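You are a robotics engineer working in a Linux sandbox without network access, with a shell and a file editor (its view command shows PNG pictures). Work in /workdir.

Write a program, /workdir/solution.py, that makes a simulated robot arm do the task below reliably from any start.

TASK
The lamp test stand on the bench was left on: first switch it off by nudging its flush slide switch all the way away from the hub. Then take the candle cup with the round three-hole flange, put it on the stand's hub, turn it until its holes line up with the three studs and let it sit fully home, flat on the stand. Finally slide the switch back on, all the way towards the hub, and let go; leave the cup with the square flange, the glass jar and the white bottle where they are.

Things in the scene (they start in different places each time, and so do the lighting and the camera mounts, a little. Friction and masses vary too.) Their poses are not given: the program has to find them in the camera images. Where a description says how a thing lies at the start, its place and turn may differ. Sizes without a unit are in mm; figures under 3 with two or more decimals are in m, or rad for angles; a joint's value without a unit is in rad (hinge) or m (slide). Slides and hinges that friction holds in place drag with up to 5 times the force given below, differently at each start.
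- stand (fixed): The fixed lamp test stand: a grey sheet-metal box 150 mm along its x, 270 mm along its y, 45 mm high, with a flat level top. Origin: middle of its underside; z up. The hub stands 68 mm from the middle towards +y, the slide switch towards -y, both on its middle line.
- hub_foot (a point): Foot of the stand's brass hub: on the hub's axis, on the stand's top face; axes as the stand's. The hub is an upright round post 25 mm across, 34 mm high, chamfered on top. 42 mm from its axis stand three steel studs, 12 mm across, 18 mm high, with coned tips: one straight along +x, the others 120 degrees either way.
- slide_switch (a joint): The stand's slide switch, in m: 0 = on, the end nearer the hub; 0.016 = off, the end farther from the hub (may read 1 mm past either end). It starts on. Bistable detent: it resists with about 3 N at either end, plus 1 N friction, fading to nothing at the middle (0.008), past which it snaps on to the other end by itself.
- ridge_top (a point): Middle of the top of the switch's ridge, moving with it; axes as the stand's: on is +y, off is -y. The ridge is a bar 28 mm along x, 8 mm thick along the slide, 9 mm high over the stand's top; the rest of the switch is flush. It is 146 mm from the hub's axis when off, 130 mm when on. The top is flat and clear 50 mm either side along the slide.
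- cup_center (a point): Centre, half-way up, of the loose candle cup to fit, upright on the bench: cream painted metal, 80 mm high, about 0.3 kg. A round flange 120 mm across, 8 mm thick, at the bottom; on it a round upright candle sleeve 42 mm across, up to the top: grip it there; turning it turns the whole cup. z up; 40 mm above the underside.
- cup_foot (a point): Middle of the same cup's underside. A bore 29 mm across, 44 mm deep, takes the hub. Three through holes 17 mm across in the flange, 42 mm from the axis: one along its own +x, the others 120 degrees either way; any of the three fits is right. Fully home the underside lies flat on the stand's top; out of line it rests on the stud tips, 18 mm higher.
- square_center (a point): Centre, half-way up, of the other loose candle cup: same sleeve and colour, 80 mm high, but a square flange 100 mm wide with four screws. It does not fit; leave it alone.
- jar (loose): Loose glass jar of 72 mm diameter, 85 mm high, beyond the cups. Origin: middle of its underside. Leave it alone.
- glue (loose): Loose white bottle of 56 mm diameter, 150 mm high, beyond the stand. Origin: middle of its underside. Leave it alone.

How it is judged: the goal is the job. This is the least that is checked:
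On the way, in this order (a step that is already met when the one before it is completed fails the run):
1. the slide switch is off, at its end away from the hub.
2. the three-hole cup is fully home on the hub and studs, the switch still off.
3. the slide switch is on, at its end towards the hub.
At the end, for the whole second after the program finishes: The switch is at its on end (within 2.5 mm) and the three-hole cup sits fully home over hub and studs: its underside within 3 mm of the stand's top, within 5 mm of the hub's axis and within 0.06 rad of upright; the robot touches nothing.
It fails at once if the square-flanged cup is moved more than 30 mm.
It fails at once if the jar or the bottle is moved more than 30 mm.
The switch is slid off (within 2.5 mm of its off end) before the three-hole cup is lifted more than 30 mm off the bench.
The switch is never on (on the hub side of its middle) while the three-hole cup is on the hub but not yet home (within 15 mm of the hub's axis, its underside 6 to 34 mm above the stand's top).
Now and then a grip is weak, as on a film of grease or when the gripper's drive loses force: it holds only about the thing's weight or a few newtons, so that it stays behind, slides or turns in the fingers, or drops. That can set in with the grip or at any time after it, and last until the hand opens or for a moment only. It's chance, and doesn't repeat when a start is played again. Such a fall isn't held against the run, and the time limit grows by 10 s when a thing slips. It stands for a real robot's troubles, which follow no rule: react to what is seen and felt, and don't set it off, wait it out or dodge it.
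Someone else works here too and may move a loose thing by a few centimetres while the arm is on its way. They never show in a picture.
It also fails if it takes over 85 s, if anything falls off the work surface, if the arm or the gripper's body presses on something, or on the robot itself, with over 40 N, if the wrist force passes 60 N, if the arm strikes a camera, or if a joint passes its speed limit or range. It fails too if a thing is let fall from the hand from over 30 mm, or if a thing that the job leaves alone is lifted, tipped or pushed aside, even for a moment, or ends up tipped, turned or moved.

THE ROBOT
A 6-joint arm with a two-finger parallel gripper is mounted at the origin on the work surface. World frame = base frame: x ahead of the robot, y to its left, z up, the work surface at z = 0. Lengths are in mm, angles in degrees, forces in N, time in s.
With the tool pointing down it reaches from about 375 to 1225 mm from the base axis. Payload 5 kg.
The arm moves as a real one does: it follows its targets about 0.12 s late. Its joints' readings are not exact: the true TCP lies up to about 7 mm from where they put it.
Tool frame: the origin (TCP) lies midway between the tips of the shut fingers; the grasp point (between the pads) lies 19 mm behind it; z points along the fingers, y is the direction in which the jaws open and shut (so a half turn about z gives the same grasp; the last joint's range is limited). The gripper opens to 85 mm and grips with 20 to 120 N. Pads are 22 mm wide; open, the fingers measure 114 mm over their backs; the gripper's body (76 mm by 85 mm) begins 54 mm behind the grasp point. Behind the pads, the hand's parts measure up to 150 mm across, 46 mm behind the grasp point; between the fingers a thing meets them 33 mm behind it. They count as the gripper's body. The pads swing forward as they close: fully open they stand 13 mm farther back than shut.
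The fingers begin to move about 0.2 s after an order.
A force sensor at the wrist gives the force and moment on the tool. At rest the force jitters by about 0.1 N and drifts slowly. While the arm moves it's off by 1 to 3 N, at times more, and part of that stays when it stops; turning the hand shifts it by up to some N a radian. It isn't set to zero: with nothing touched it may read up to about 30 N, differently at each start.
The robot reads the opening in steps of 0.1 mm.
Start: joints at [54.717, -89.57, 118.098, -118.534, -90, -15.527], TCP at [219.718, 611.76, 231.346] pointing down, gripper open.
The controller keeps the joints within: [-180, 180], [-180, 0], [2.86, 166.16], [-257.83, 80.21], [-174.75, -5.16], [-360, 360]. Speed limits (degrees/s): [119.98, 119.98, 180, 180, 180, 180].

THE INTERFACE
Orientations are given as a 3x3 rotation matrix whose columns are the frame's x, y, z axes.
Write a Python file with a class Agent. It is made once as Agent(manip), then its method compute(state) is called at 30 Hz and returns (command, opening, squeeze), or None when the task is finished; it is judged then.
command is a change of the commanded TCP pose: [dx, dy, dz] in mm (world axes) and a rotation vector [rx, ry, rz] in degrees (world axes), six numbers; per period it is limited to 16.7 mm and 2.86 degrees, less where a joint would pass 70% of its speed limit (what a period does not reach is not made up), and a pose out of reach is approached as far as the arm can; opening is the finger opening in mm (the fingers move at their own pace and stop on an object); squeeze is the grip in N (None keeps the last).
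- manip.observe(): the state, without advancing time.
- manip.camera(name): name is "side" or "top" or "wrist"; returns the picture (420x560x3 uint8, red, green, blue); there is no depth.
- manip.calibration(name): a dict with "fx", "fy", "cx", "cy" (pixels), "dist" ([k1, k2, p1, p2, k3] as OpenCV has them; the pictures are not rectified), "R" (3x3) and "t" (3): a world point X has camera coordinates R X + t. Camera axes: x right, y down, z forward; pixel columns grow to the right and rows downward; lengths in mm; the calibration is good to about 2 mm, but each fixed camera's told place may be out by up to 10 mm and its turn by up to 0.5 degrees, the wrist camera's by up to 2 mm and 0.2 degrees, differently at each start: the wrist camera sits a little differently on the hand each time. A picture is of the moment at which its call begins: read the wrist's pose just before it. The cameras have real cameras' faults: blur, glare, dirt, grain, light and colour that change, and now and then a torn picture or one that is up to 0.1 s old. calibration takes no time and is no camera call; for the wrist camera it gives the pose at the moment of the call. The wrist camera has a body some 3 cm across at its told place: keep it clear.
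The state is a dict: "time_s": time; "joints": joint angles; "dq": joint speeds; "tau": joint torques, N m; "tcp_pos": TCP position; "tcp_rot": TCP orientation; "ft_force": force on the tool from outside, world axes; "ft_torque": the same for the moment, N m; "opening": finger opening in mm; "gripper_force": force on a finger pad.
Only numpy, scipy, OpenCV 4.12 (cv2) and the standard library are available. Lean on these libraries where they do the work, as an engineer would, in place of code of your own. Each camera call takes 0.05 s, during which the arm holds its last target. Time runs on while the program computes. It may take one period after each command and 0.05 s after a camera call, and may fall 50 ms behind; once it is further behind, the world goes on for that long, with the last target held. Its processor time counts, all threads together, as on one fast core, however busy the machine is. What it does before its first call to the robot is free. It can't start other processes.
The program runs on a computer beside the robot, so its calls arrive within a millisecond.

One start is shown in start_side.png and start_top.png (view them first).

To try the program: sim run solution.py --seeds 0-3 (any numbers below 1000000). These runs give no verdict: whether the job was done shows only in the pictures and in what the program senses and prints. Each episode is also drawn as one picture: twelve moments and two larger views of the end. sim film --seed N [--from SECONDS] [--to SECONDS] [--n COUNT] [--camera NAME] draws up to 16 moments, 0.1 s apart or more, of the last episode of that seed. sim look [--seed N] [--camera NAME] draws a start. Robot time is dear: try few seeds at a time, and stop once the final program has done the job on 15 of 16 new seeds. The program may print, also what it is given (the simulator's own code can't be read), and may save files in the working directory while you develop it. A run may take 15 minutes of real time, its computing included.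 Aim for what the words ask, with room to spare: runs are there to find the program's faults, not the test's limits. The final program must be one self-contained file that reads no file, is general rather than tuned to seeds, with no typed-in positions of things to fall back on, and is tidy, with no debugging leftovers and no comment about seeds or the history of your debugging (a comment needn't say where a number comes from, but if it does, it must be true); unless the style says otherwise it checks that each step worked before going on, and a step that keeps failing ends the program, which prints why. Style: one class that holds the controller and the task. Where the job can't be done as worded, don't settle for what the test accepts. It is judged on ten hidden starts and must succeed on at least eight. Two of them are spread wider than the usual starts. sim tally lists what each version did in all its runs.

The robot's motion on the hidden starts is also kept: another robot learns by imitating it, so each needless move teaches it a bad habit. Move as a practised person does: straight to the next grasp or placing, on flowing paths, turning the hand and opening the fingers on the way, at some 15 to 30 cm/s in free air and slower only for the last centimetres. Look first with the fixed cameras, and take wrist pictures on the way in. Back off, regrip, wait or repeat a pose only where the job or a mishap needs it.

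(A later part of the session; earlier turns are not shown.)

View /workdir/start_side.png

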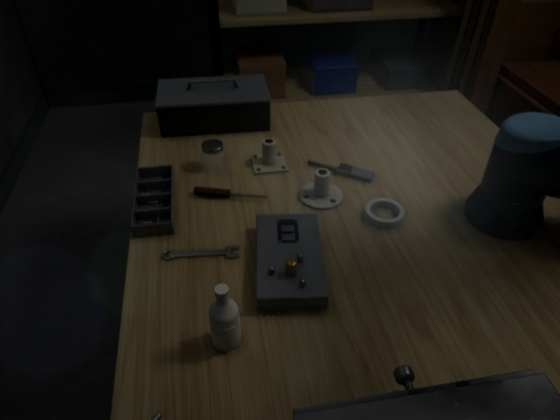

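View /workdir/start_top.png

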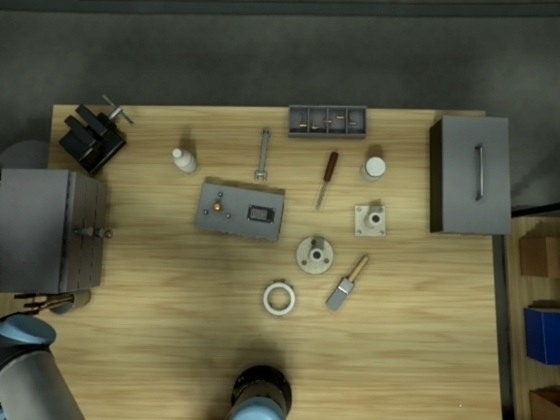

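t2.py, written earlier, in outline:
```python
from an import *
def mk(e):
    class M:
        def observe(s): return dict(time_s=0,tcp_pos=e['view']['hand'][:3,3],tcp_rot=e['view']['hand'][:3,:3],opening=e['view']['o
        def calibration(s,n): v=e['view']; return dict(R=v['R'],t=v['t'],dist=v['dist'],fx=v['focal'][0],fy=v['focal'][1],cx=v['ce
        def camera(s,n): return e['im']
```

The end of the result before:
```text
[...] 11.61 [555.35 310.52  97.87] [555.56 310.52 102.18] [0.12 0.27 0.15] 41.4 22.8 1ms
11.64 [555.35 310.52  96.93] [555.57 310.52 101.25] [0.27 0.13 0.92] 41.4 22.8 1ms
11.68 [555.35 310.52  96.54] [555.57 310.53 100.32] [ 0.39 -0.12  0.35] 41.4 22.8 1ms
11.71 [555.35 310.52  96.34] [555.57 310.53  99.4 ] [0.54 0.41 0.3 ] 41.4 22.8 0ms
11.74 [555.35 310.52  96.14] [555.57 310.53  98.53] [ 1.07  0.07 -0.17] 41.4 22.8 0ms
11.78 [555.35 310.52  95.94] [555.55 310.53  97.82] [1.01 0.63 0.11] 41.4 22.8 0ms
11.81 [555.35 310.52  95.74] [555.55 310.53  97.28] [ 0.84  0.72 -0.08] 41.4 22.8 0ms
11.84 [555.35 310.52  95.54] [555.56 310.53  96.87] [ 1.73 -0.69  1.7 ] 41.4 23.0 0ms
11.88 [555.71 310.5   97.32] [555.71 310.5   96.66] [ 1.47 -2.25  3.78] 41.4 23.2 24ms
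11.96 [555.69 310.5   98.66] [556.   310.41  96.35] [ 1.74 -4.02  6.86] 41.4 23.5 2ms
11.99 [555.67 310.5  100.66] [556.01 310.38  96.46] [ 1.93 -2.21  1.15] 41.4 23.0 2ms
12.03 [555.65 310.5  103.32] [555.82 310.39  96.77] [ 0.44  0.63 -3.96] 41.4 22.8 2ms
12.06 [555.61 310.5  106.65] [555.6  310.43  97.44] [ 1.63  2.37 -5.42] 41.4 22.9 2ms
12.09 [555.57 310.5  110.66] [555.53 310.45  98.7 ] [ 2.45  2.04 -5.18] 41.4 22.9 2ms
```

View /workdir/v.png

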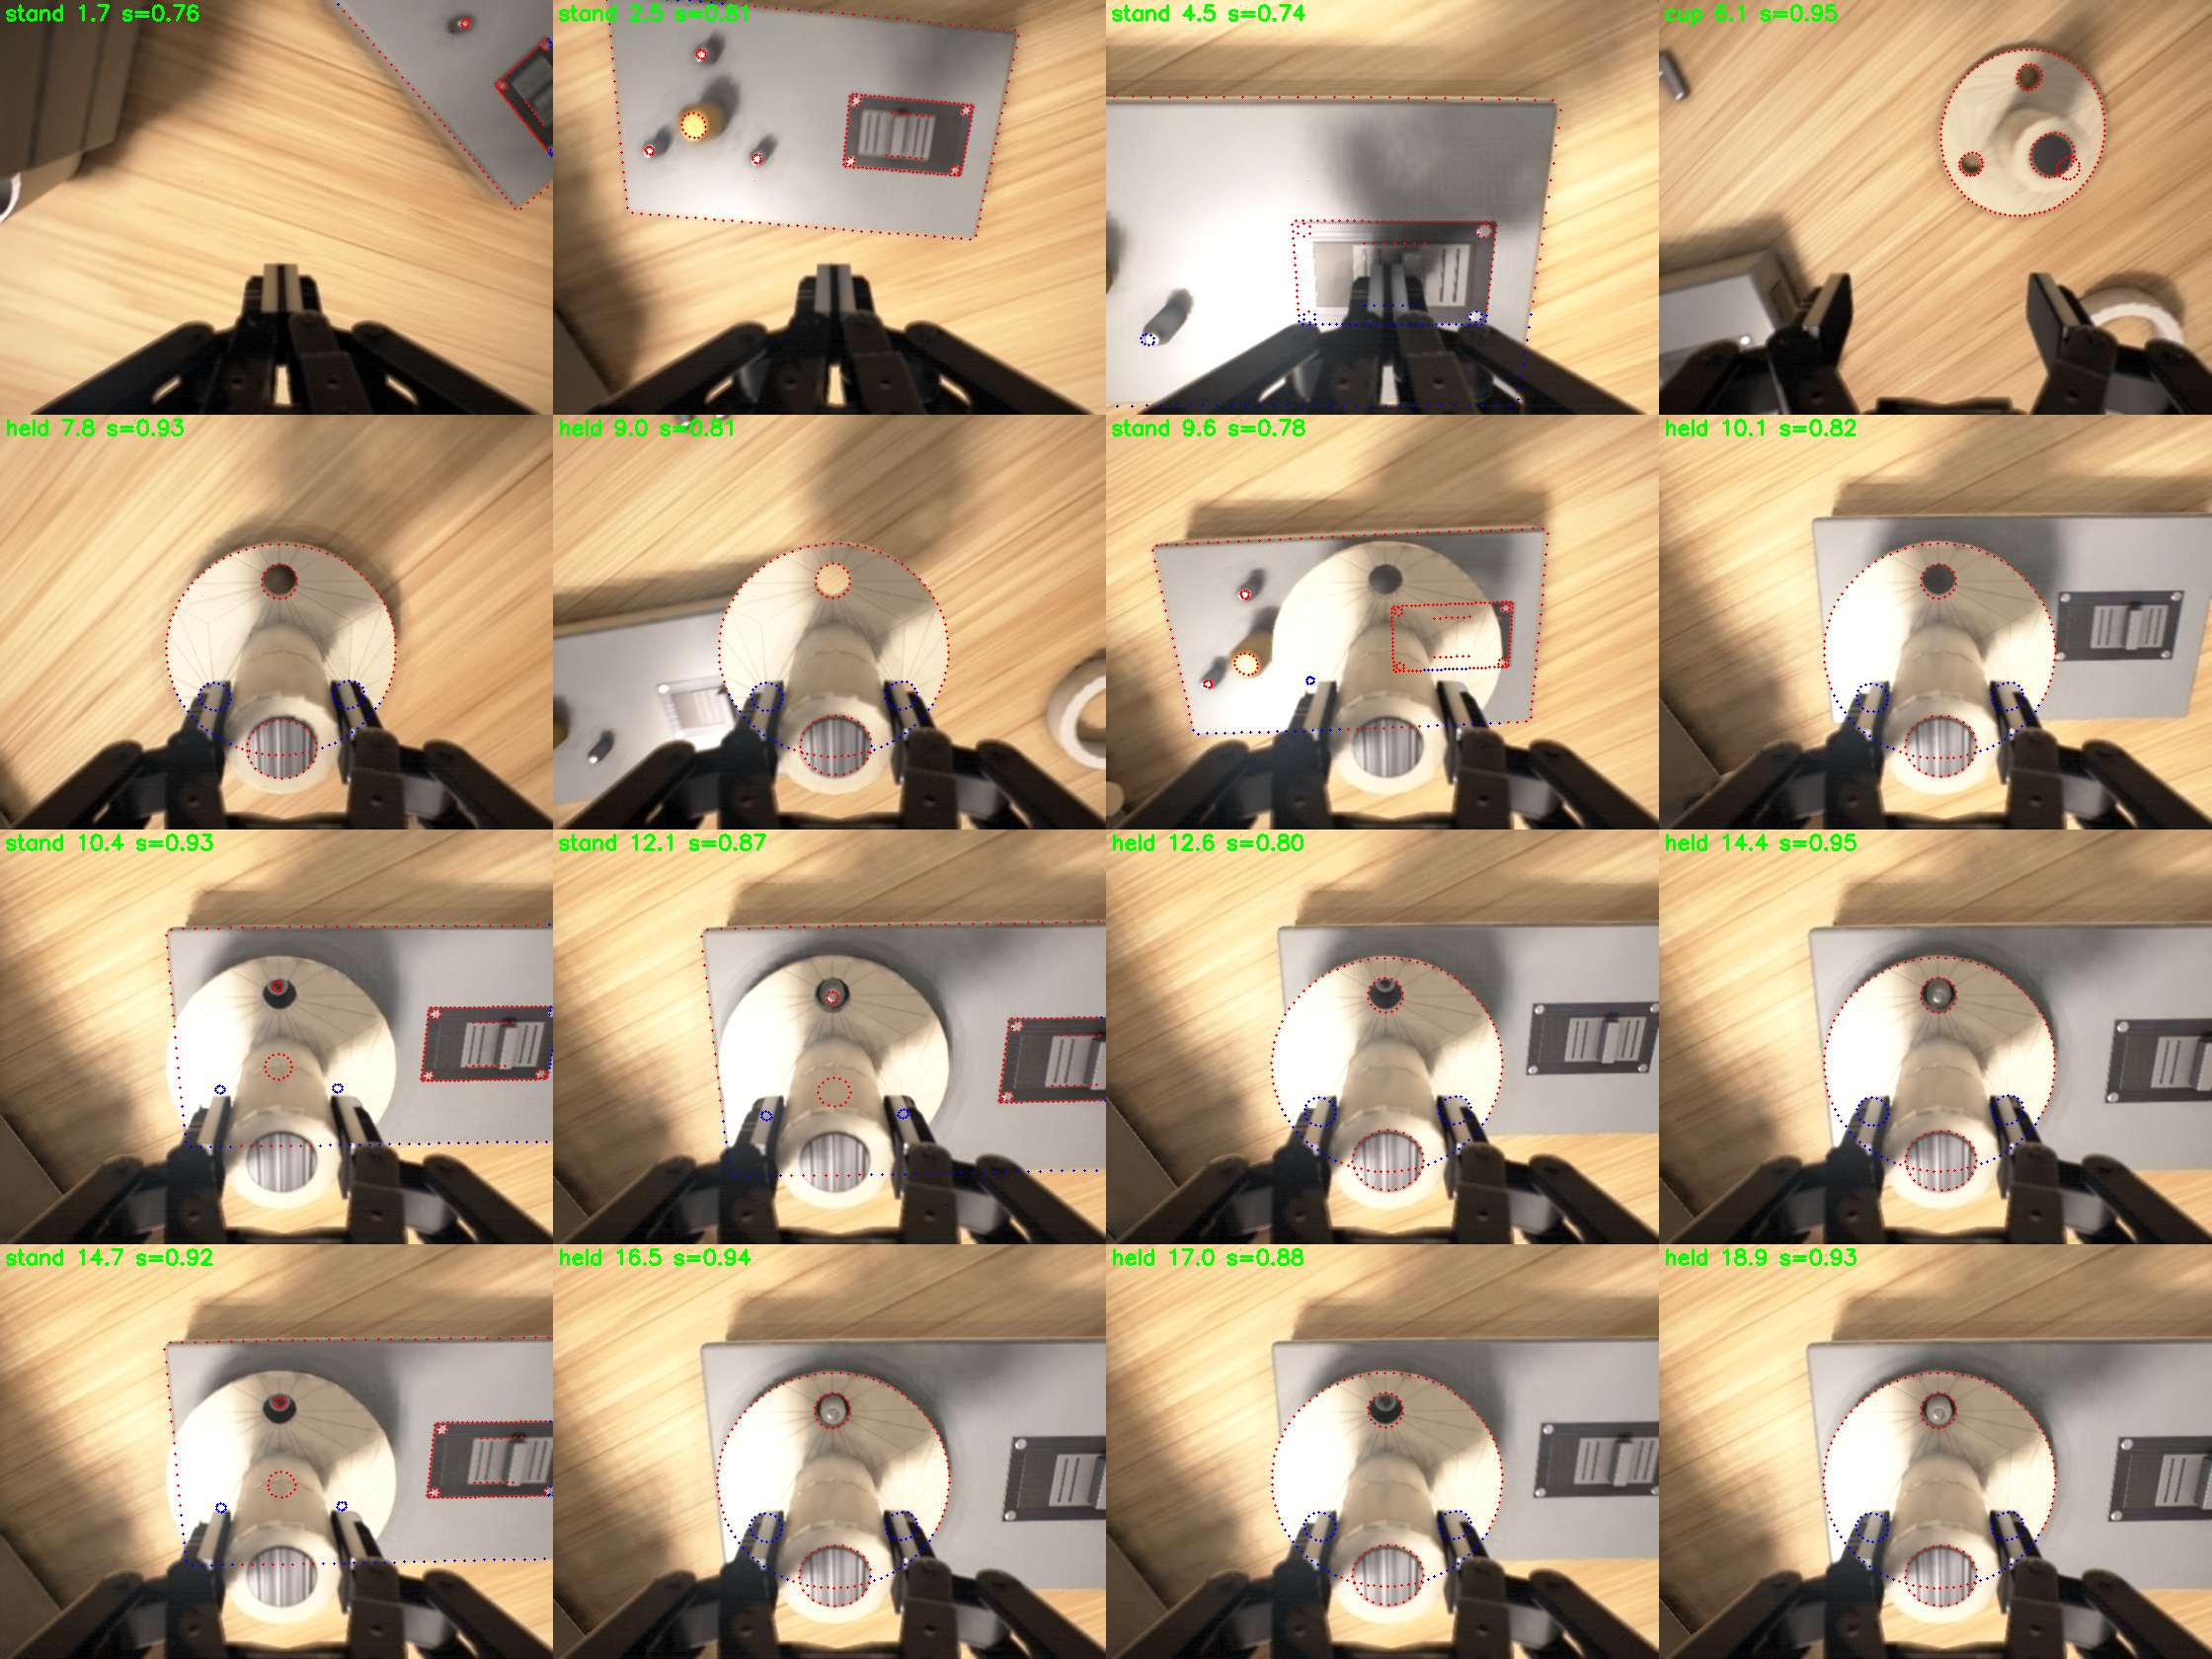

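```bash
cd /workdir; cat > t3.py <<'E'
from t2 import *
log,ev,_=load('4963')
for t0,t1 in((7.2,7.9),(11.7,12.05),(14.0,14.35)):
  f0=None
  for st,c,op,dt in log:
    if t0<=st['time_s']<=t1:
        if f0 is None:f0=st
        R=st['tcp_rot']@S.DOWN[:3,:3]
        print('%.2f'%st['time_s'],st['tcp_pos'],(st['ft_force']-f0['ft_force'])@R,(st['ft_torque']-f0['ft_torque'])@R,vec(S.pose()@np.block([[R,np.zeros((3,1))],[0,0,0,1]]))[3:],st['opening'],'%.1f'%st['gripper_force'])
o=[]
for e in ev:
    if e['kind']=='held' and round(e['t'],1) in (7.6,10.4,11.9):
        im=cv2.resize(e['im'][110:400,150:410,::-1],None,fx=3,fy=3,interpolation=cv2.INTER_CUBIC)
        for u in S.Agent.project(NS(**e['view']),S.place(e['best'][1],S.CUP[:,:3])): cv2.circle(im,(int((u[0]-150+.5)*3),int((u[1]-110+.5)*3)),1,(0,0,255),-1)
        o.append(im)
sheet(o,3)
E
python3 t3.py;  python3 an.py 735 5.1 5.7 | tail -18; python3 t3.py >/dev/null
```

View /workdir/v.png

```text
7.21 [ 482.43 -118.95   50.43] [0. 0. 0.] [0. 0. 0.] [  0.44  -0.74 -42.17] 72.00000000000001 0.0
7.24 [ 482.43 -118.95   50.01] [ 0.26  0.43 -0.29] [-0.01 -0.    0.  ] [  0.44  -0.74 -42.17] 72.00000000000001 0.0
7.28 [ 482.44 -118.95   49.76] [ 0.3   0.21 -0.27] [-0.   -0.01 -0.01] [  0.44  -0.75 -42.17] 72.00000000000001 0.0
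7.31 [ 482.46 -118.96   49.62] [ 0.45  0.28 -0.04] [-0. -0. -0.] [  0.44  -0.75 -42.17] 72.00000000000001 0.0
7.34 [ 482.48 -118.97   49.55] [ 0.6   0.07 -0.1 ] [ 0.   -0.   -0.01] [  0.44  -0.75 -42.17] 68.52 0.0
7.38 [ 482.49 -118.98   49.5 ] [ 0.64  0.42 -0.05] [-0.    0.01 -0.  ] [  0.43  -0.75 -42.17] 63.84000000000001 0.0
7.41 [ 482.5  -118.98   49.48] [ 0.22 -0.13  0.22] [-0. -0. -0.] [  0.43  -0.76 -42.17] 59.04 0.0
7.44 [ 482.51 -118.99   49.47] [ 0.22 -0.    0.02] [-0.   -0.01  0.  ] [  0.43  -0.76 -42.17] 54.120000000000005 0.0
7.47 [ 482.51 -118.99   49.46] [ 0.37  0.17 -0.07] [-0.    0.01 -0.  ] [  0.43  -0.76 -42.17] 49.08 0.0
7.51 [ 482.51 -118.99   49.46] [ 0.15  0.17 -0.07] [ 0. -0. -0.] [  0.43  -0.76 -42.17] 44.040000000000006 0.0
7.54 [ 482.64 -119.08   49.58] [-0.29  0.94  4.75] [-0.31  0.22 -0.04] [  0.43  -0.78 -42.17] 41.52 21.8
7.58 [ 482.68 -119.11   49.62] [-0.19  0.84  3.63] [-0.1   0.14 -0.03] [  0.42  -0.78 -42.17] 41.52 21.8
7.66 [ 482.49 -118.99   49.84] [ 0.57  0.31 -3.8 ] [ 0.01 -0.08 -0.  ] [  0.43  -0.75 -42.17] 41.4 22.6
7.69 [ 482.26 -118.85   50.61] [-0.38  0.14 -4.73] [-0.04  0.06 -0.  ] [  0.44  -0.72 -42.17] 41.4 22.7
7.72 [ 482.1  -118.74   52.44] [-0.56 -0.12 -4.57] [-0.02  0.03 -0.  ] [  0.45  -0.69 -42.18] 41.4 22.7
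7.76 [ 482.1  -118.74   55.03] [-0.25  0.18 -3.43] [-0.02  0.   -0.  ] [  0.45  -0.69 -42.18] 41.4 22.7
7.79 [ 482.14 -118.76   58.17] [-0.07  0.44 -3.65] [-0.02 -0.   -0.01] [  0.45  -0.69 -42.18] 41.4 22.7
7.83 [ 482.17 -118.78   61.83] [ 0.03  0.5  -4.25] [-0.01 -0.   -0.01] [  0.45  -0.69 -42.18] 41.4 22.7
11.71 [555.57 310.53  99.4 ] [0. 0. 0.] [0. 0. 0.] [  0.22  -1.49 -25.74] 41.4 22.8
11.74 [555.57 310.53  98.53] [ 0.62 -0.08 -0.49] [ 0.09 -0.02  0.01] [  0.22  -1.49 -25.74] 41.4 22.8
11.78 [555.55 310.53  97.82] [ 0.33  0.4  -0.2 ] [ 0.12 -0.04  0.01] [  0.22  -1.49 -25.74] 41.4 22.8
11.81 [555.55 310.53  97.28] [ 0.13  0.4  -0.4 ] [ 0.12 -0.05  0.  ] [  0.22  -1.49 -25.74] 41.4 22.8
11.84 [555.56 310.53  96.87] [ 1.58 -0.46  1.37] [-0.03 -0.46 -0.  ] [  0.22  -1.49 -25.74] 41.4 23.0
11.88 [555.71 310.5   96.66] [ 2.08 -1.96  3.44] [-0.54 -0.48 -0.01] [  0.22  -1.51 -25.74] 41.4 23.2
11.96 [556.   310.41  96.35] [ 3.18 -3.41  6.51] [-1.1  -0.54 -0.02] [  0.22  -1.54 -25.75] 41.4 23.5
11.99 [556.01 310.38  96.46] [ 2.42 -1.75  0.8 ] [-0.59 -0.39 -0.04] [  0.22  -1.54 -25.75] 41.4 23.0
12.03 [555.82 310.39  96.77] [-0.29  0.11 -4.26] [ 0.1   0.21 -0.  ] [  0.21  -1.51 -25.75] 41.4 22.8
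14.01 [555.58 310.58  98.55] [0. 0. 0.] [0. 0. 0.] [  0.17  -1.44 -25.54] 41.4 23.8
14.04 [555.57 310.58  97.85] [ 0.07  0.52 -0.44] [ 0.04 -0.01 -0.  ] [  0.17  -1.44 -25.54] 41.4 23.8
14.07 [555.57 310.58  97.32] [ 0.4   0.41 -0.12] [ 0.03 -0.01 -0.  ] [  0.17  -1.44 -25.54] 41.4 23.8
14.11 [555.57 310.59  96.92] [0.22 0.2  0.04] [ 0.   -0.03 -0.  ] [  0.17  -1.44 -25.54] 41.4 23.8
14.14 [555.69 310.56  96.68] [ 2.1  -1.52  2.98] [-0.54 -0.41 -0.01] [  0.17  -1.45 -25.54] 41.4 24.1
14.18 [555.83 310.52  96.52] [ 2.21 -2.68  5.04] [-0.86 -0.45 -0.01] [  0.17  -1.47 -25.54] 41.4 24.3
14.26 [556.08 310.44  96.26] [ 2.98 -4.98  7.92] [-1.41 -0.47 -0.02] [  0.17  -1.5  -25.55] 41.4 24.5
14.29 [556.1  310.41  96.36] [ 2.21 -2.72  1.83] [-0.84 -0.29 -0.03] [  0.17  -1.5  -25.55] 41.4 24.0
14.32 [555.92 310.41  96.67] [-0.4   0.06 -3.51] [-0.05  0.32 -0.  ] [  0.17  -1.48 -25.55] 41.4 23.6
15.38 stand 0.96 [488.67 278.72  50.62   0.12  -0.7    4.48] hand [499.62 139.79  54.82] prev [489.16 278.9   50.25   0.    -0.75   4.32] (True, np.float64(0.25))
5.11 [499.56 142.71  54.93] [499.43 143.75  54.88] [0. 0. 0.] -0.0 9.8 1ms
5.14 [499.56 142.71  54.93] [499.43 143.75  54.88] [ 0.16  0.26 -0.04] -0.0 9.8 1ms
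5.17 [499.56 142.71  54.93] [499.43 143.75  54.88] [ 0.01  0.24 -0.07] -0.0 9.8 1ms
5.21 [499.56 142.71  54.93] [499.43 143.74  54.88] [ 0.01  0.24 -0.3 ] -0.0 9.8 1ms
5.24 [499.56 142.71  54.93] [499.43 143.74  54.88] [ 0.31  0.45 -0.18] -0.0 9.9 1ms
5.28 [499.56 142.71  55.6 ] [499.43 143.74  54.88] [ 0.33  0.52 -0.01] -0.0 9.8 31ms
5.36 [499.56 142.71  56.93] [499.43 143.75  54.88] [ 0.31  0.31 -0.25] -0.0 9.8 2ms
5.39 [499.56 142.71  58.93] [499.4  143.75  54.96] [ 1.55  0.5  -3.59] -0.0 9.9 1ms
5.42 [499.56 142.71  61.6 ] [499.29 143.76  55.21] [  6.07   1.09 -14.57] -0.0 9.8 2ms
5.46 [499.56 142.71  64.93] [499.06 143.77  55.75] [  4.93  -0.33 -17.55] -0.0 9.3 2ms
5.49 [499.56 142.71  68.94] [498.72 143.74  56.73] [  2.57  -2.37 -17.86] -0.0 8.5 2ms
5.53 [499.56 142.71  73.6 ] [498.43 143.64  58.32] [ -3.17 -13.85  -1.77] -0.0 1.0 2ms
5.56 [499.56 142.71  78.93] [498.74 143.12  60.96] [  0.36 -20.19  -1.17] -0.0 0.0 2ms
5.59 [499.56 142.71  84.94] [499.09 142.86  64.24] [ -0.11 -19.76  -0.86] -0.0 0.0 3ms
5.62 [499.6  142.43  91.59] [499.26 142.77  68.04] [ -0.17 -19.82  -0.51] 0.0 0.0 3ms
5.66 [499.71 141.43  98.84] [499.34 142.73  72.43] [ -0.57 -19.67  -0.38] 0.0 0.0 2ms
5.69 [499.92 139.7  105.47] [499.4  142.67  77.44] [ -0.89 -19.    -0.24] 0.0 0.0 2ms
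```

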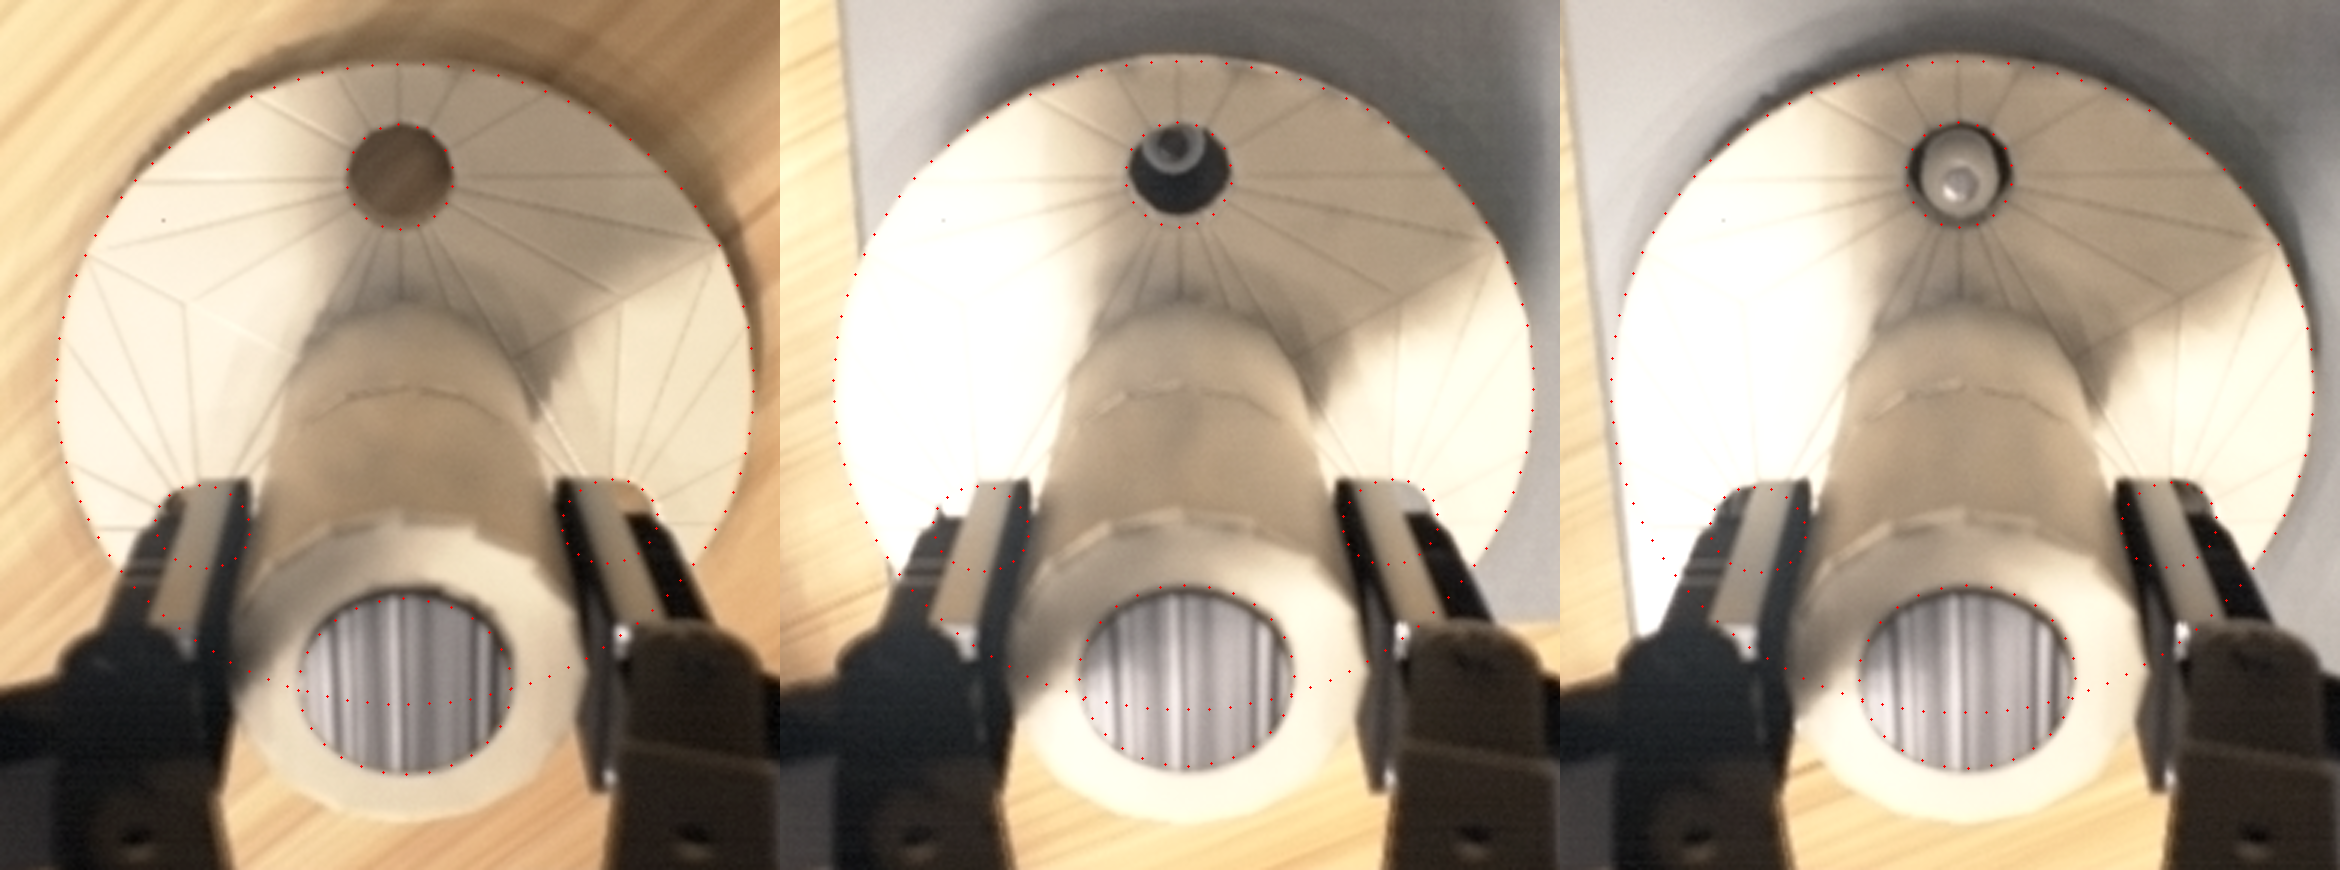

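```bash
cd /workdir; python3 an.py 735 | cut -c1-170 | sed -n 1,32p;  python3 an.py 735 4.0 5.1 | tail -32; python3 an.py 735 7.7 9.3 | tail -40
```

View /workdir/v.png

```text
 1.82 stand 0.82 [490.   281.58  49.31  -1.49  -0.41   4.25] hand [360.25 352.39 226.58] prev [485.08 273.42  45.     0.     0.     3.99] (False, 0.0)
 2.08 stand 0.87 [490.05 280.76  49.43  -0.56  -0.52   4.33] hand [394.65 309.36 213.53] prev [490.   281.58  49.31  -1.49  -0.41   4.25] (False, 0.0)
 2.33 stand 0.90 [490.06 279.93  49.86  -0.16  -0.54   4.26] hand [429.23 266.42 198.15] prev [489.9  281.24  49.34  -0.88  -0.48   4.35] (True, np.float64(0.75))
 2.58 stand 0.88 [489.88 279.27  49.31  -0.22  -0.43   4.22] hand [461.28 222.5  174.96] prev [489.81 280.78  49.66  -0.52  -0.49   4.34] (True, np.float64(0.5))
 2.83 stand 0.87 [489.42 279.01  48.74  -0.48  -0.42   4.26] hand [487.25 185.39 139.35] prev [489.64 280.32  49.64  -0.4   -0.46   4.31] (True, np.float64(0.25))
 3.08 stand 0.87 [489.25 278.87  48.48  -0.6   -0.85   4.28] hand [497.27 169.67  99.34] prev [489.47 279.83  49.42  -0.45  -0.45   4.28] (True, np.float64(0.0))
 4.59 stand 0.95 [488.69 277.31  50.8    0.19  -0.63   4.51] hand [499.39 145.37  54.92] prev [489.4  279.3   49.15  -0.52  -0.58   4.27] (True, np.float64(13.75))
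 5.28 stand 0.95 [488.75 278.38  50.49   0.04  -0.7    4.49] hand [499.43 143.74  54.88] prev [489.4  279.3   49.15  -0.52  -0.58   4.27] (True, np.float64(15.75))
 6.12 cup 0.97 [ 514.94 -101.99    8.41   -1.23    0.4   -36.99] hand [506.07  92.07 137.44] prev [ 529.51 -111.09    0.      0.      0.    -34.47] 
 6.31 cup 0.95 [521.85 -84.14   5.74  -0.    -0.71 -34.46] hand [508.94  52.65 141.95] prev [ 514.94 -101.99    8.41   -1.23    0.4   -36.99] 
 6.49 cup 0.97 [521.66 -84.38   5.8    0.42  -0.89 -34.74] hand [510.21  17.03 145.72] prev [521.79 -84.38   5.69  -0.24  -0.57 -34.46] 
 6.67 cup 0.96 [521.3  -84.76   5.79   0.16  -0.88 -34.61] hand [513.6  -14.4  145.42] prev [521.72 -84.35   5.78   0.13  -0.75 -34.57] 
 6.86 cup 0.96 [520.94 -85.11   5.6    0.13  -0.9  -34.75] hand [517.54 -48.59 139.43] prev [521.5  -84.53   5.79   0.14  -0.81 -34.58] 
 7.04 cup 0.96 [520.63 -85.22   5.32   0.01  -0.9  -34.71] hand [520.47 -76.12 121.01] prev [521.27 -84.68   5.75   0.12  -0.83 -34.63] 
 8.19 held 0.97 [ -0.44  -1.32 -44.58  -0.18  -0.07  -0.12] hand [520.55 -84.79  49.83] prev [ -0.16  -0.02 -44.12  -0.     0.02  -0.19] 
 8.44 held 0.98 [ -0.35  -1.27 -44.5   -0.14  -0.09  -0.12] hand [519.98 -84.51  61.89] prev [ -0.44  -1.32 -44.58  -0.18  -0.07  -0.12] 
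 8.69 held 0.90 [ -0.34  -1.19 -44.32  -0.11  -0.08   0.32] hand [520.35 -84.17 105.63] prev [ -0.4   -1.29 -44.54  -0.16  -0.08  -0.12] 
 9.18 held 0.94 [  0.93  -0.75 -69.96   0.34  -0.71   0.3 ] hand [513.94  -6.12 157.94] prev [ -0.37  -1.24 -44.43  -0.14  -0.08   0.1 ] 
 9.66 held 0.97 [  1.3   -0.88 -69.66   0.22  -0.82   0.03] hand [503.35 113.66 181.31] prev [  0.93  -0.75 -69.96   0.34  -0.71   0.3 ] 
 9.91 held 0.98 [  1.95  -0.88 -69.65   0.22  -1.3   -0.07] hand [498.01 172.67 183.54] prev [  1.12  -0.82 -69.81   0.28  -0.76   0.17] 
10.16 held 0.98 [  1.72  -0.85 -69.53   0.18  -1.13  -0.16] hand [492.87 229.65 182.04] prev [  1.53  -0.85 -69.73   0.25  -1.03   0.05] 
10.16 stand 0.84 [489.98 279.63  49.2   -0.21  -0.66   4.17] hand [492.87 229.65 182.04] prev [489.4  279.3   49.15  -0.52  -0.58   4.27] (True, np.float64(10.0))
10.41 held 0.98 [  1.86  -0.89 -69.55   0.16  -1.26  -0.14] hand [489.56 267.21 174.77] prev [  1.63  -0.85 -69.63   0.22  -1.08  -0.06] 
10.41 stand 0.91 [489.38 284.94  48.26  -0.07  -0.95   4.37] hand [489.56 267.21 174.77] prev [489.72 279.64  49.15  -0.43  -0.55   4.25] (True, np.float64(16.75))
10.66 held 0.98 [  1.86  -0.94 -69.68   0.12  -1.29  -0.11] hand [488.4  280.39 161.97] prev [  1.74  -0.87 -69.59   0.19  -1.17  -0.1 ] 
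10.66 stand 0.93 [489.88 280.23  50.48   0.    -1.13   4.27] hand [488.4  280.39 161.97] prev [489.78 279.84  49.29  -0.35  -0.63   4.25] (True, np.float64(16.75))
12.14 held 0.99 [  1.57  -0.8  -69.94   0.3   -1.23  -0.13] hand [488.33 281.35 121.18] prev [  1.8   -0.91 -69.63   0.15  -1.23  -0.11] 
12.46 cup 0.99 [489.3  280.02  50.87   0.21  -0.92   4.21] hand [488.28 281.33 121.14] prev [489.46 280.01  51.39  -0.21  -0.7    4.25] 
12.71 stand 0.85 [489.78 280.1   51.93  -0.29  -0.98   4.21] hand [488.15 281.28 125.28] prev [489.78 280.03  49.52  -0.28  -0.72   4.26] (True, np.float64(16.5))
12.96 stand 0.83 [489.85 279.75  50.18   0.15  -0.78   4.16] hand [489.85 265.65 146.43] prev [489.74 280.05  49.87  -0.29  -0.76   4.24] (True, np.float64(17.0))
13.21 stand 0.82 [489.7  278.94  50.04   0.53  -0.15   4.04] hand [494.09 215.75 154.7 ] prev [489.77 279.96  49.88  -0.17  -0.77   4.23] (False, np.float64(17.0))
13.46 stand 0.84 [489.43 278.5   49.3    0.24   0.22   4.05] hand [498.84 158.37 148.64] prev [489.71 279.8   49.89  -0.12  -0.7    4.21] (True, np.float64(16.25))
15.38 stand 0.96 [488.67 278.72  50.62   0.12  -0.7    4.48] hand [499.62 139.79  54.82] prev [489.16 278.9   50.25   0.    -0.75   4.32] (True, np.float64(0.25))
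4.03 [498.62 156.02  54.91] [498.31 160.26  54.93] [0. 0. 0.] -0.0 3.0 1ms
4.06 [498.69 155.08  54.91] [498.36 159.49  54.91] [-0.23 -0.87  0.87] -0.0 2.9 1ms
4.09 [498.75 154.15  54.91] [498.43 158.6   54.91] [-0.51 -0.45  1.15] -0.0 2.7 1ms
4.12 [498.82 153.22  54.91] [498.5  157.68  54.91] [-0.35 -1.03  0.82] -0.0 2.6 1ms
4.16 [498.88 152.29  54.91] [498.57 156.75  54.91] [ 0.06 -1.49  0.44] -0.0 2.4 1ms
4.19 [498.95 151.35  54.91] [498.64 155.8   54.92] [ 0.04 -1.31  0.14] -0.0 2.2 1ms
4.22 [499.01 150.42  54.91] [498.71 154.85  54.91] [ 0.34 -1.9   0.43] -0.0 2.0 2ms
4.26 [499.08 149.49  54.91] [498.77 153.9   54.92] [ 0.22 -2.66  0.25] -0.0 1.8 1ms
4.29 [499.14 148.56  54.91] [498.85 152.95  54.92] [ 0.65 -3.07  0.33] -0.0 1.6 2ms
4.33 [499.21 147.63  54.91] [498.92 151.99  54.92] [ 0.09 -3.81 -0.3 ] -0.0 1.3 2ms
4.36 [499.27 146.7   54.91] [498.99 151.03  54.92] [ 0.17 -4.73 -0.09] -0.0 1.1 1ms
4.39 [499.34 145.76  54.91] [499.06 150.08  54.92] [-0.   -4.74  0.04] -0.0 0.9 1ms
4.42 [499.4  144.92  54.91] [499.13 149.12  54.92] [ 0.14 -4.72 -0.06] -0.0 0.6 1ms
4.46 [499.41 144.7   54.91] [499.2  148.17  54.92] [-0.26 -5.27  0.01] -0.0 0.5 2ms
4.49 [499.41 144.7   54.91] [499.27 147.24  54.92] [ 0.14 -5.49  0.19] -0.0 0.3 1ms
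4.53 [499.41 144.7   54.91] [499.32 146.41  54.92] [-0.11 -6.21  0.5 ] -0.0 0.1 0ms
4.56 [499.41 144.7   54.91] [499.37 145.79  54.92] [-0.27 -6.23 -0.03] -0.0 0.0 1ms
4.59 [499.45 144.26  54.92] [499.39 145.37  54.92] [-0.   -6.51  0.43] -0.0 0.0 32ms
4.67 [499.48 143.87  54.92] [499.41 144.87  54.91] [-0.51 -6.08  0.39] 0.0 0.0 1ms
4.71 [499.5  143.52  54.92] [499.42 144.74  54.91] [-0.18 -5.76 -0.02] 0.0 0.0 1ms
4.74 [499.53 143.2   54.93] [499.43 144.56  54.91] [-0.14 -3.41  0.  ] -0.0 1.3 2ms
4.78 [499.55 142.9   54.93] [499.43 144.4   54.91] [-0.32 -0.4  -0.26] -0.0 2.8 2ms
4.81 [499.56 142.71  54.93] [499.43 144.25  54.9 ] [ 0.09  2.91 -0.08] -0.0 4.5 2ms
4.84 [499.56 142.71  54.93] [499.44 144.1   54.89] [-0.02  6.31 -0.19] -0.0 6.0 1ms
4.88 [499.56 142.71  54.93] [499.44 143.97  54.89] [ 0.22  9.22 -0.02] -0.0 7.4 1ms
4.91 [499.56 142.71  54.93] [499.44 143.88  54.88] [-0.01 11.17 -0.07] -0.0 8.5 1ms
4.94 [499.56 142.71  54.93] [499.44 143.82  54.88] [ 0.32 12.18 -0.15] -0.0 9.1 1ms
4.97 [499.56 142.71  54.93] [499.44 143.79  54.88] [ 0.29 12.99  0.13] -0.0 9.4 1ms
5.01 [499.56 142.71  54.93] [499.44 143.77  54.88] [ 0.28 13.15 -0.05] -0.0 9.6 1ms
5.04 [499.56 142.71  54.93] [499.44 143.76  54.88] [ 0.39 13.53 -0.06] -0.0 9.7 1ms
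5.08 [499.56 142.71  54.93] [499.43 143.75  54.88] [ 0.59 13.39 -0.17] -0.0 9.8 1ms
7.79 [520.39 -84.7   49.67] [520.3  -84.66  50.78] [-0.23  0.21 -0.27] 72.0 0.0 0ms
7.83 [520.39 -84.7   49.67] [520.3  -84.66  50.31] [-0.13  0.24  0.09] 72.0 0.0 1ms
7.86 [520.39 -84.7   49.67] [520.31 -84.67  50.03] [-0.15  0.35  0.11] 72.0 0.0 1ms
7.89 [520.39 -84.7   49.67] [520.33 -84.68  49.87] [-0.08  0.59  0.07] 72.0 0.0 1ms
7.92 [520.39 -84.7   49.67] [520.35 -84.68  49.78] [-0.05  0.18  0.19] 72.0 0.0 1ms
7.96 [520.39 -84.7   49.67] [520.37 -84.69  49.73] [ 0.11  0.26 -0.06] 68.5 0.0 1ms
7.99 [520.39 -84.7   49.67] [520.37 -84.7   49.7 ] [0.2  0.48 0.08] 63.8 0.0 1ms
8.03 [520.39 -84.7   49.67] [520.38 -84.7   49.69] [0.14 0.53 0.49] 59.0 0.0 1ms
8.06 [520.39 -84.7   49.67] [520.39 -84.7   49.68] [0.24 0.46 0.25] 54.1 0.0 1ms
8.09 [520.39 -84.7   49.67] [520.39 -84.7   49.68] [0.13 0.4  0.27] 49.1 0.0 1ms
8.12 [520.39 -84.7   49.67] [520.39 -84.7   49.67] [0.31 0.28 0.1 ] 44.0 0.0 1ms
8.16 [520.39 -84.7   50.34] [520.52 -84.77  49.8 ] [-0.02  0.13  2.72] 41.4 22.1 5ms
8.19 [520.39 -84.7   56.36] [520.55 -84.79  49.83] [0.46 0.45 2.61] 41.4 22.2 22ms
8.28 [520.39 -84.7   59.41] [520.3  -84.66  49.99] [ 0.09  0.73 -4.31] 41.4 22.7 3ms
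8.31 [520.39 -84.7   63.12] [520.06 -84.55  50.75] [-0.47  0.53 -5.22] 41.4 22.8 2ms
8.34 [520.39 -84.7   67.5 ] [519.91 -84.47  52.56] [-0.12 -0.   -4.38] 41.4 22.8 2ms
8.38 [520.39 -84.7   72.53] [519.91 -84.47  55.13] [-0.05 -0.   -3.84] 41.4 22.8 2ms
8.41 [520.39 -84.7   78.21] [519.95 -84.49  58.25] [ 0.09 -0.41 -4.1 ] 41.4 22.8 2ms
8.44 [520.39 -84.7   92.21] [519.98 -84.51  61.89] [ 0.41  0.53 -3.99] 41.4 22.8 23ms
8.53 [520.4  -84.7  103.16] [520.3  -84.64  71.84] [ 1.71  0.09 -3.7 ] 41.4 22.8 4ms
8.56 [520.39 -84.66 110.84] [520.12 -84.58  76.03] [ 0.87  0.49 -7.52] 41.4 22.8 2ms
8.59 [520.34 -84.   118.16] [519.84 -84.45  82.13] [-0.15  0.67 -5.63] 41.4 22.8 3ms
8.62 [520.21 -82.51 124.77] [519.91 -84.45  89.7 ] [ 0.18  0.52 -3.81] 41.4 22.8 2ms
8.66 [520.01 -80.17 130.85] [520.15 -84.42  97.73] [ 0.04  0.88 -2.95] 41.4 22.8 4ms
8.69 [519.29 -71.76 142.02] [520.35 -84.17 105.63] [ 0.55  0.17 -2.38] 41.4 22.8 18ms
8.78 [518.77 -65.65 147.17] [520.59 -82.08 121.95] [ 0.44 -0.49 -1.94] 41.4 22.9 2ms
8.81 [518.25 -59.58 150.57] [520.3 -80.2 126.9] [-0.13 -2.88 -4.46] 41.4 22.9 2ms
8.84 [517.65 -52.48 153.43] [519.85 -76.8  132.33] [-0.96 -0.81 -3.81] 41.4 22.9 2ms
8.88 [517.01 -44.96 155.55] [519.51 -72.39 137.79] [-0.48 -1.69 -2.64] 41.4 22.9 2ms
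8.91 [516.3  -36.63 157.11] [519.16 -67.2  142.71] [ 0.63 -1.6  -2.76] 41.4 22.9 2ms
8.94 [515.56 -28.01 158.08] [518.73 -61.27 146.87] [ 1.14 -1.27 -2.25] 41.4 22.9 3ms
8.97 [514.82 -19.37 158.51] [518.22 -54.65 150.28] [ 3.08 -0.24 -0.74] 41.4 22.5 2ms
9.01 [514.09 -10.71 158.57] [517.66 -47.41 152.98] [ 1.37 -0.9  -1.35] 41.3 22.5 2ms
9.04 [513.35  -2.03 158.57] [517.02 -39.65 154.98] [ 0.71  1.51 -1.09] 41.0 22.4 2ms
9.07 [512.61   6.63 158.57] [516.24 -31.51 156.27] [ 0.39  1.32 -5.76] 40.3 26.8 2ms
9.11 [511.88  15.29 158.57] [515.41 -23.13 157.05] [ 1.68  0.28 -3.6 ] 40.3 26.4 2ms
9.14 [511.14  23.97 158.57] [514.69 -14.67 157.62] [ 1.23 -0.16 -3.27] 40.3 26.4 2ms
9.18 [509.98  37.05 163.44] [513.94  -6.12 157.94] [ 0.93 -0.06 -1.83] 40.3 26.4 50ms
9.26 [508.92  48.93 167.59] [512.08  12.89 158.24] [-0.56  1.45 -3.9 ] 40.3 26.4 1ms
9.29 [508.17  57.23 170.63] [511.38  19.13 158.83] [-0.65 -2.51 -4.63] 40.3 26.4 1ms
```

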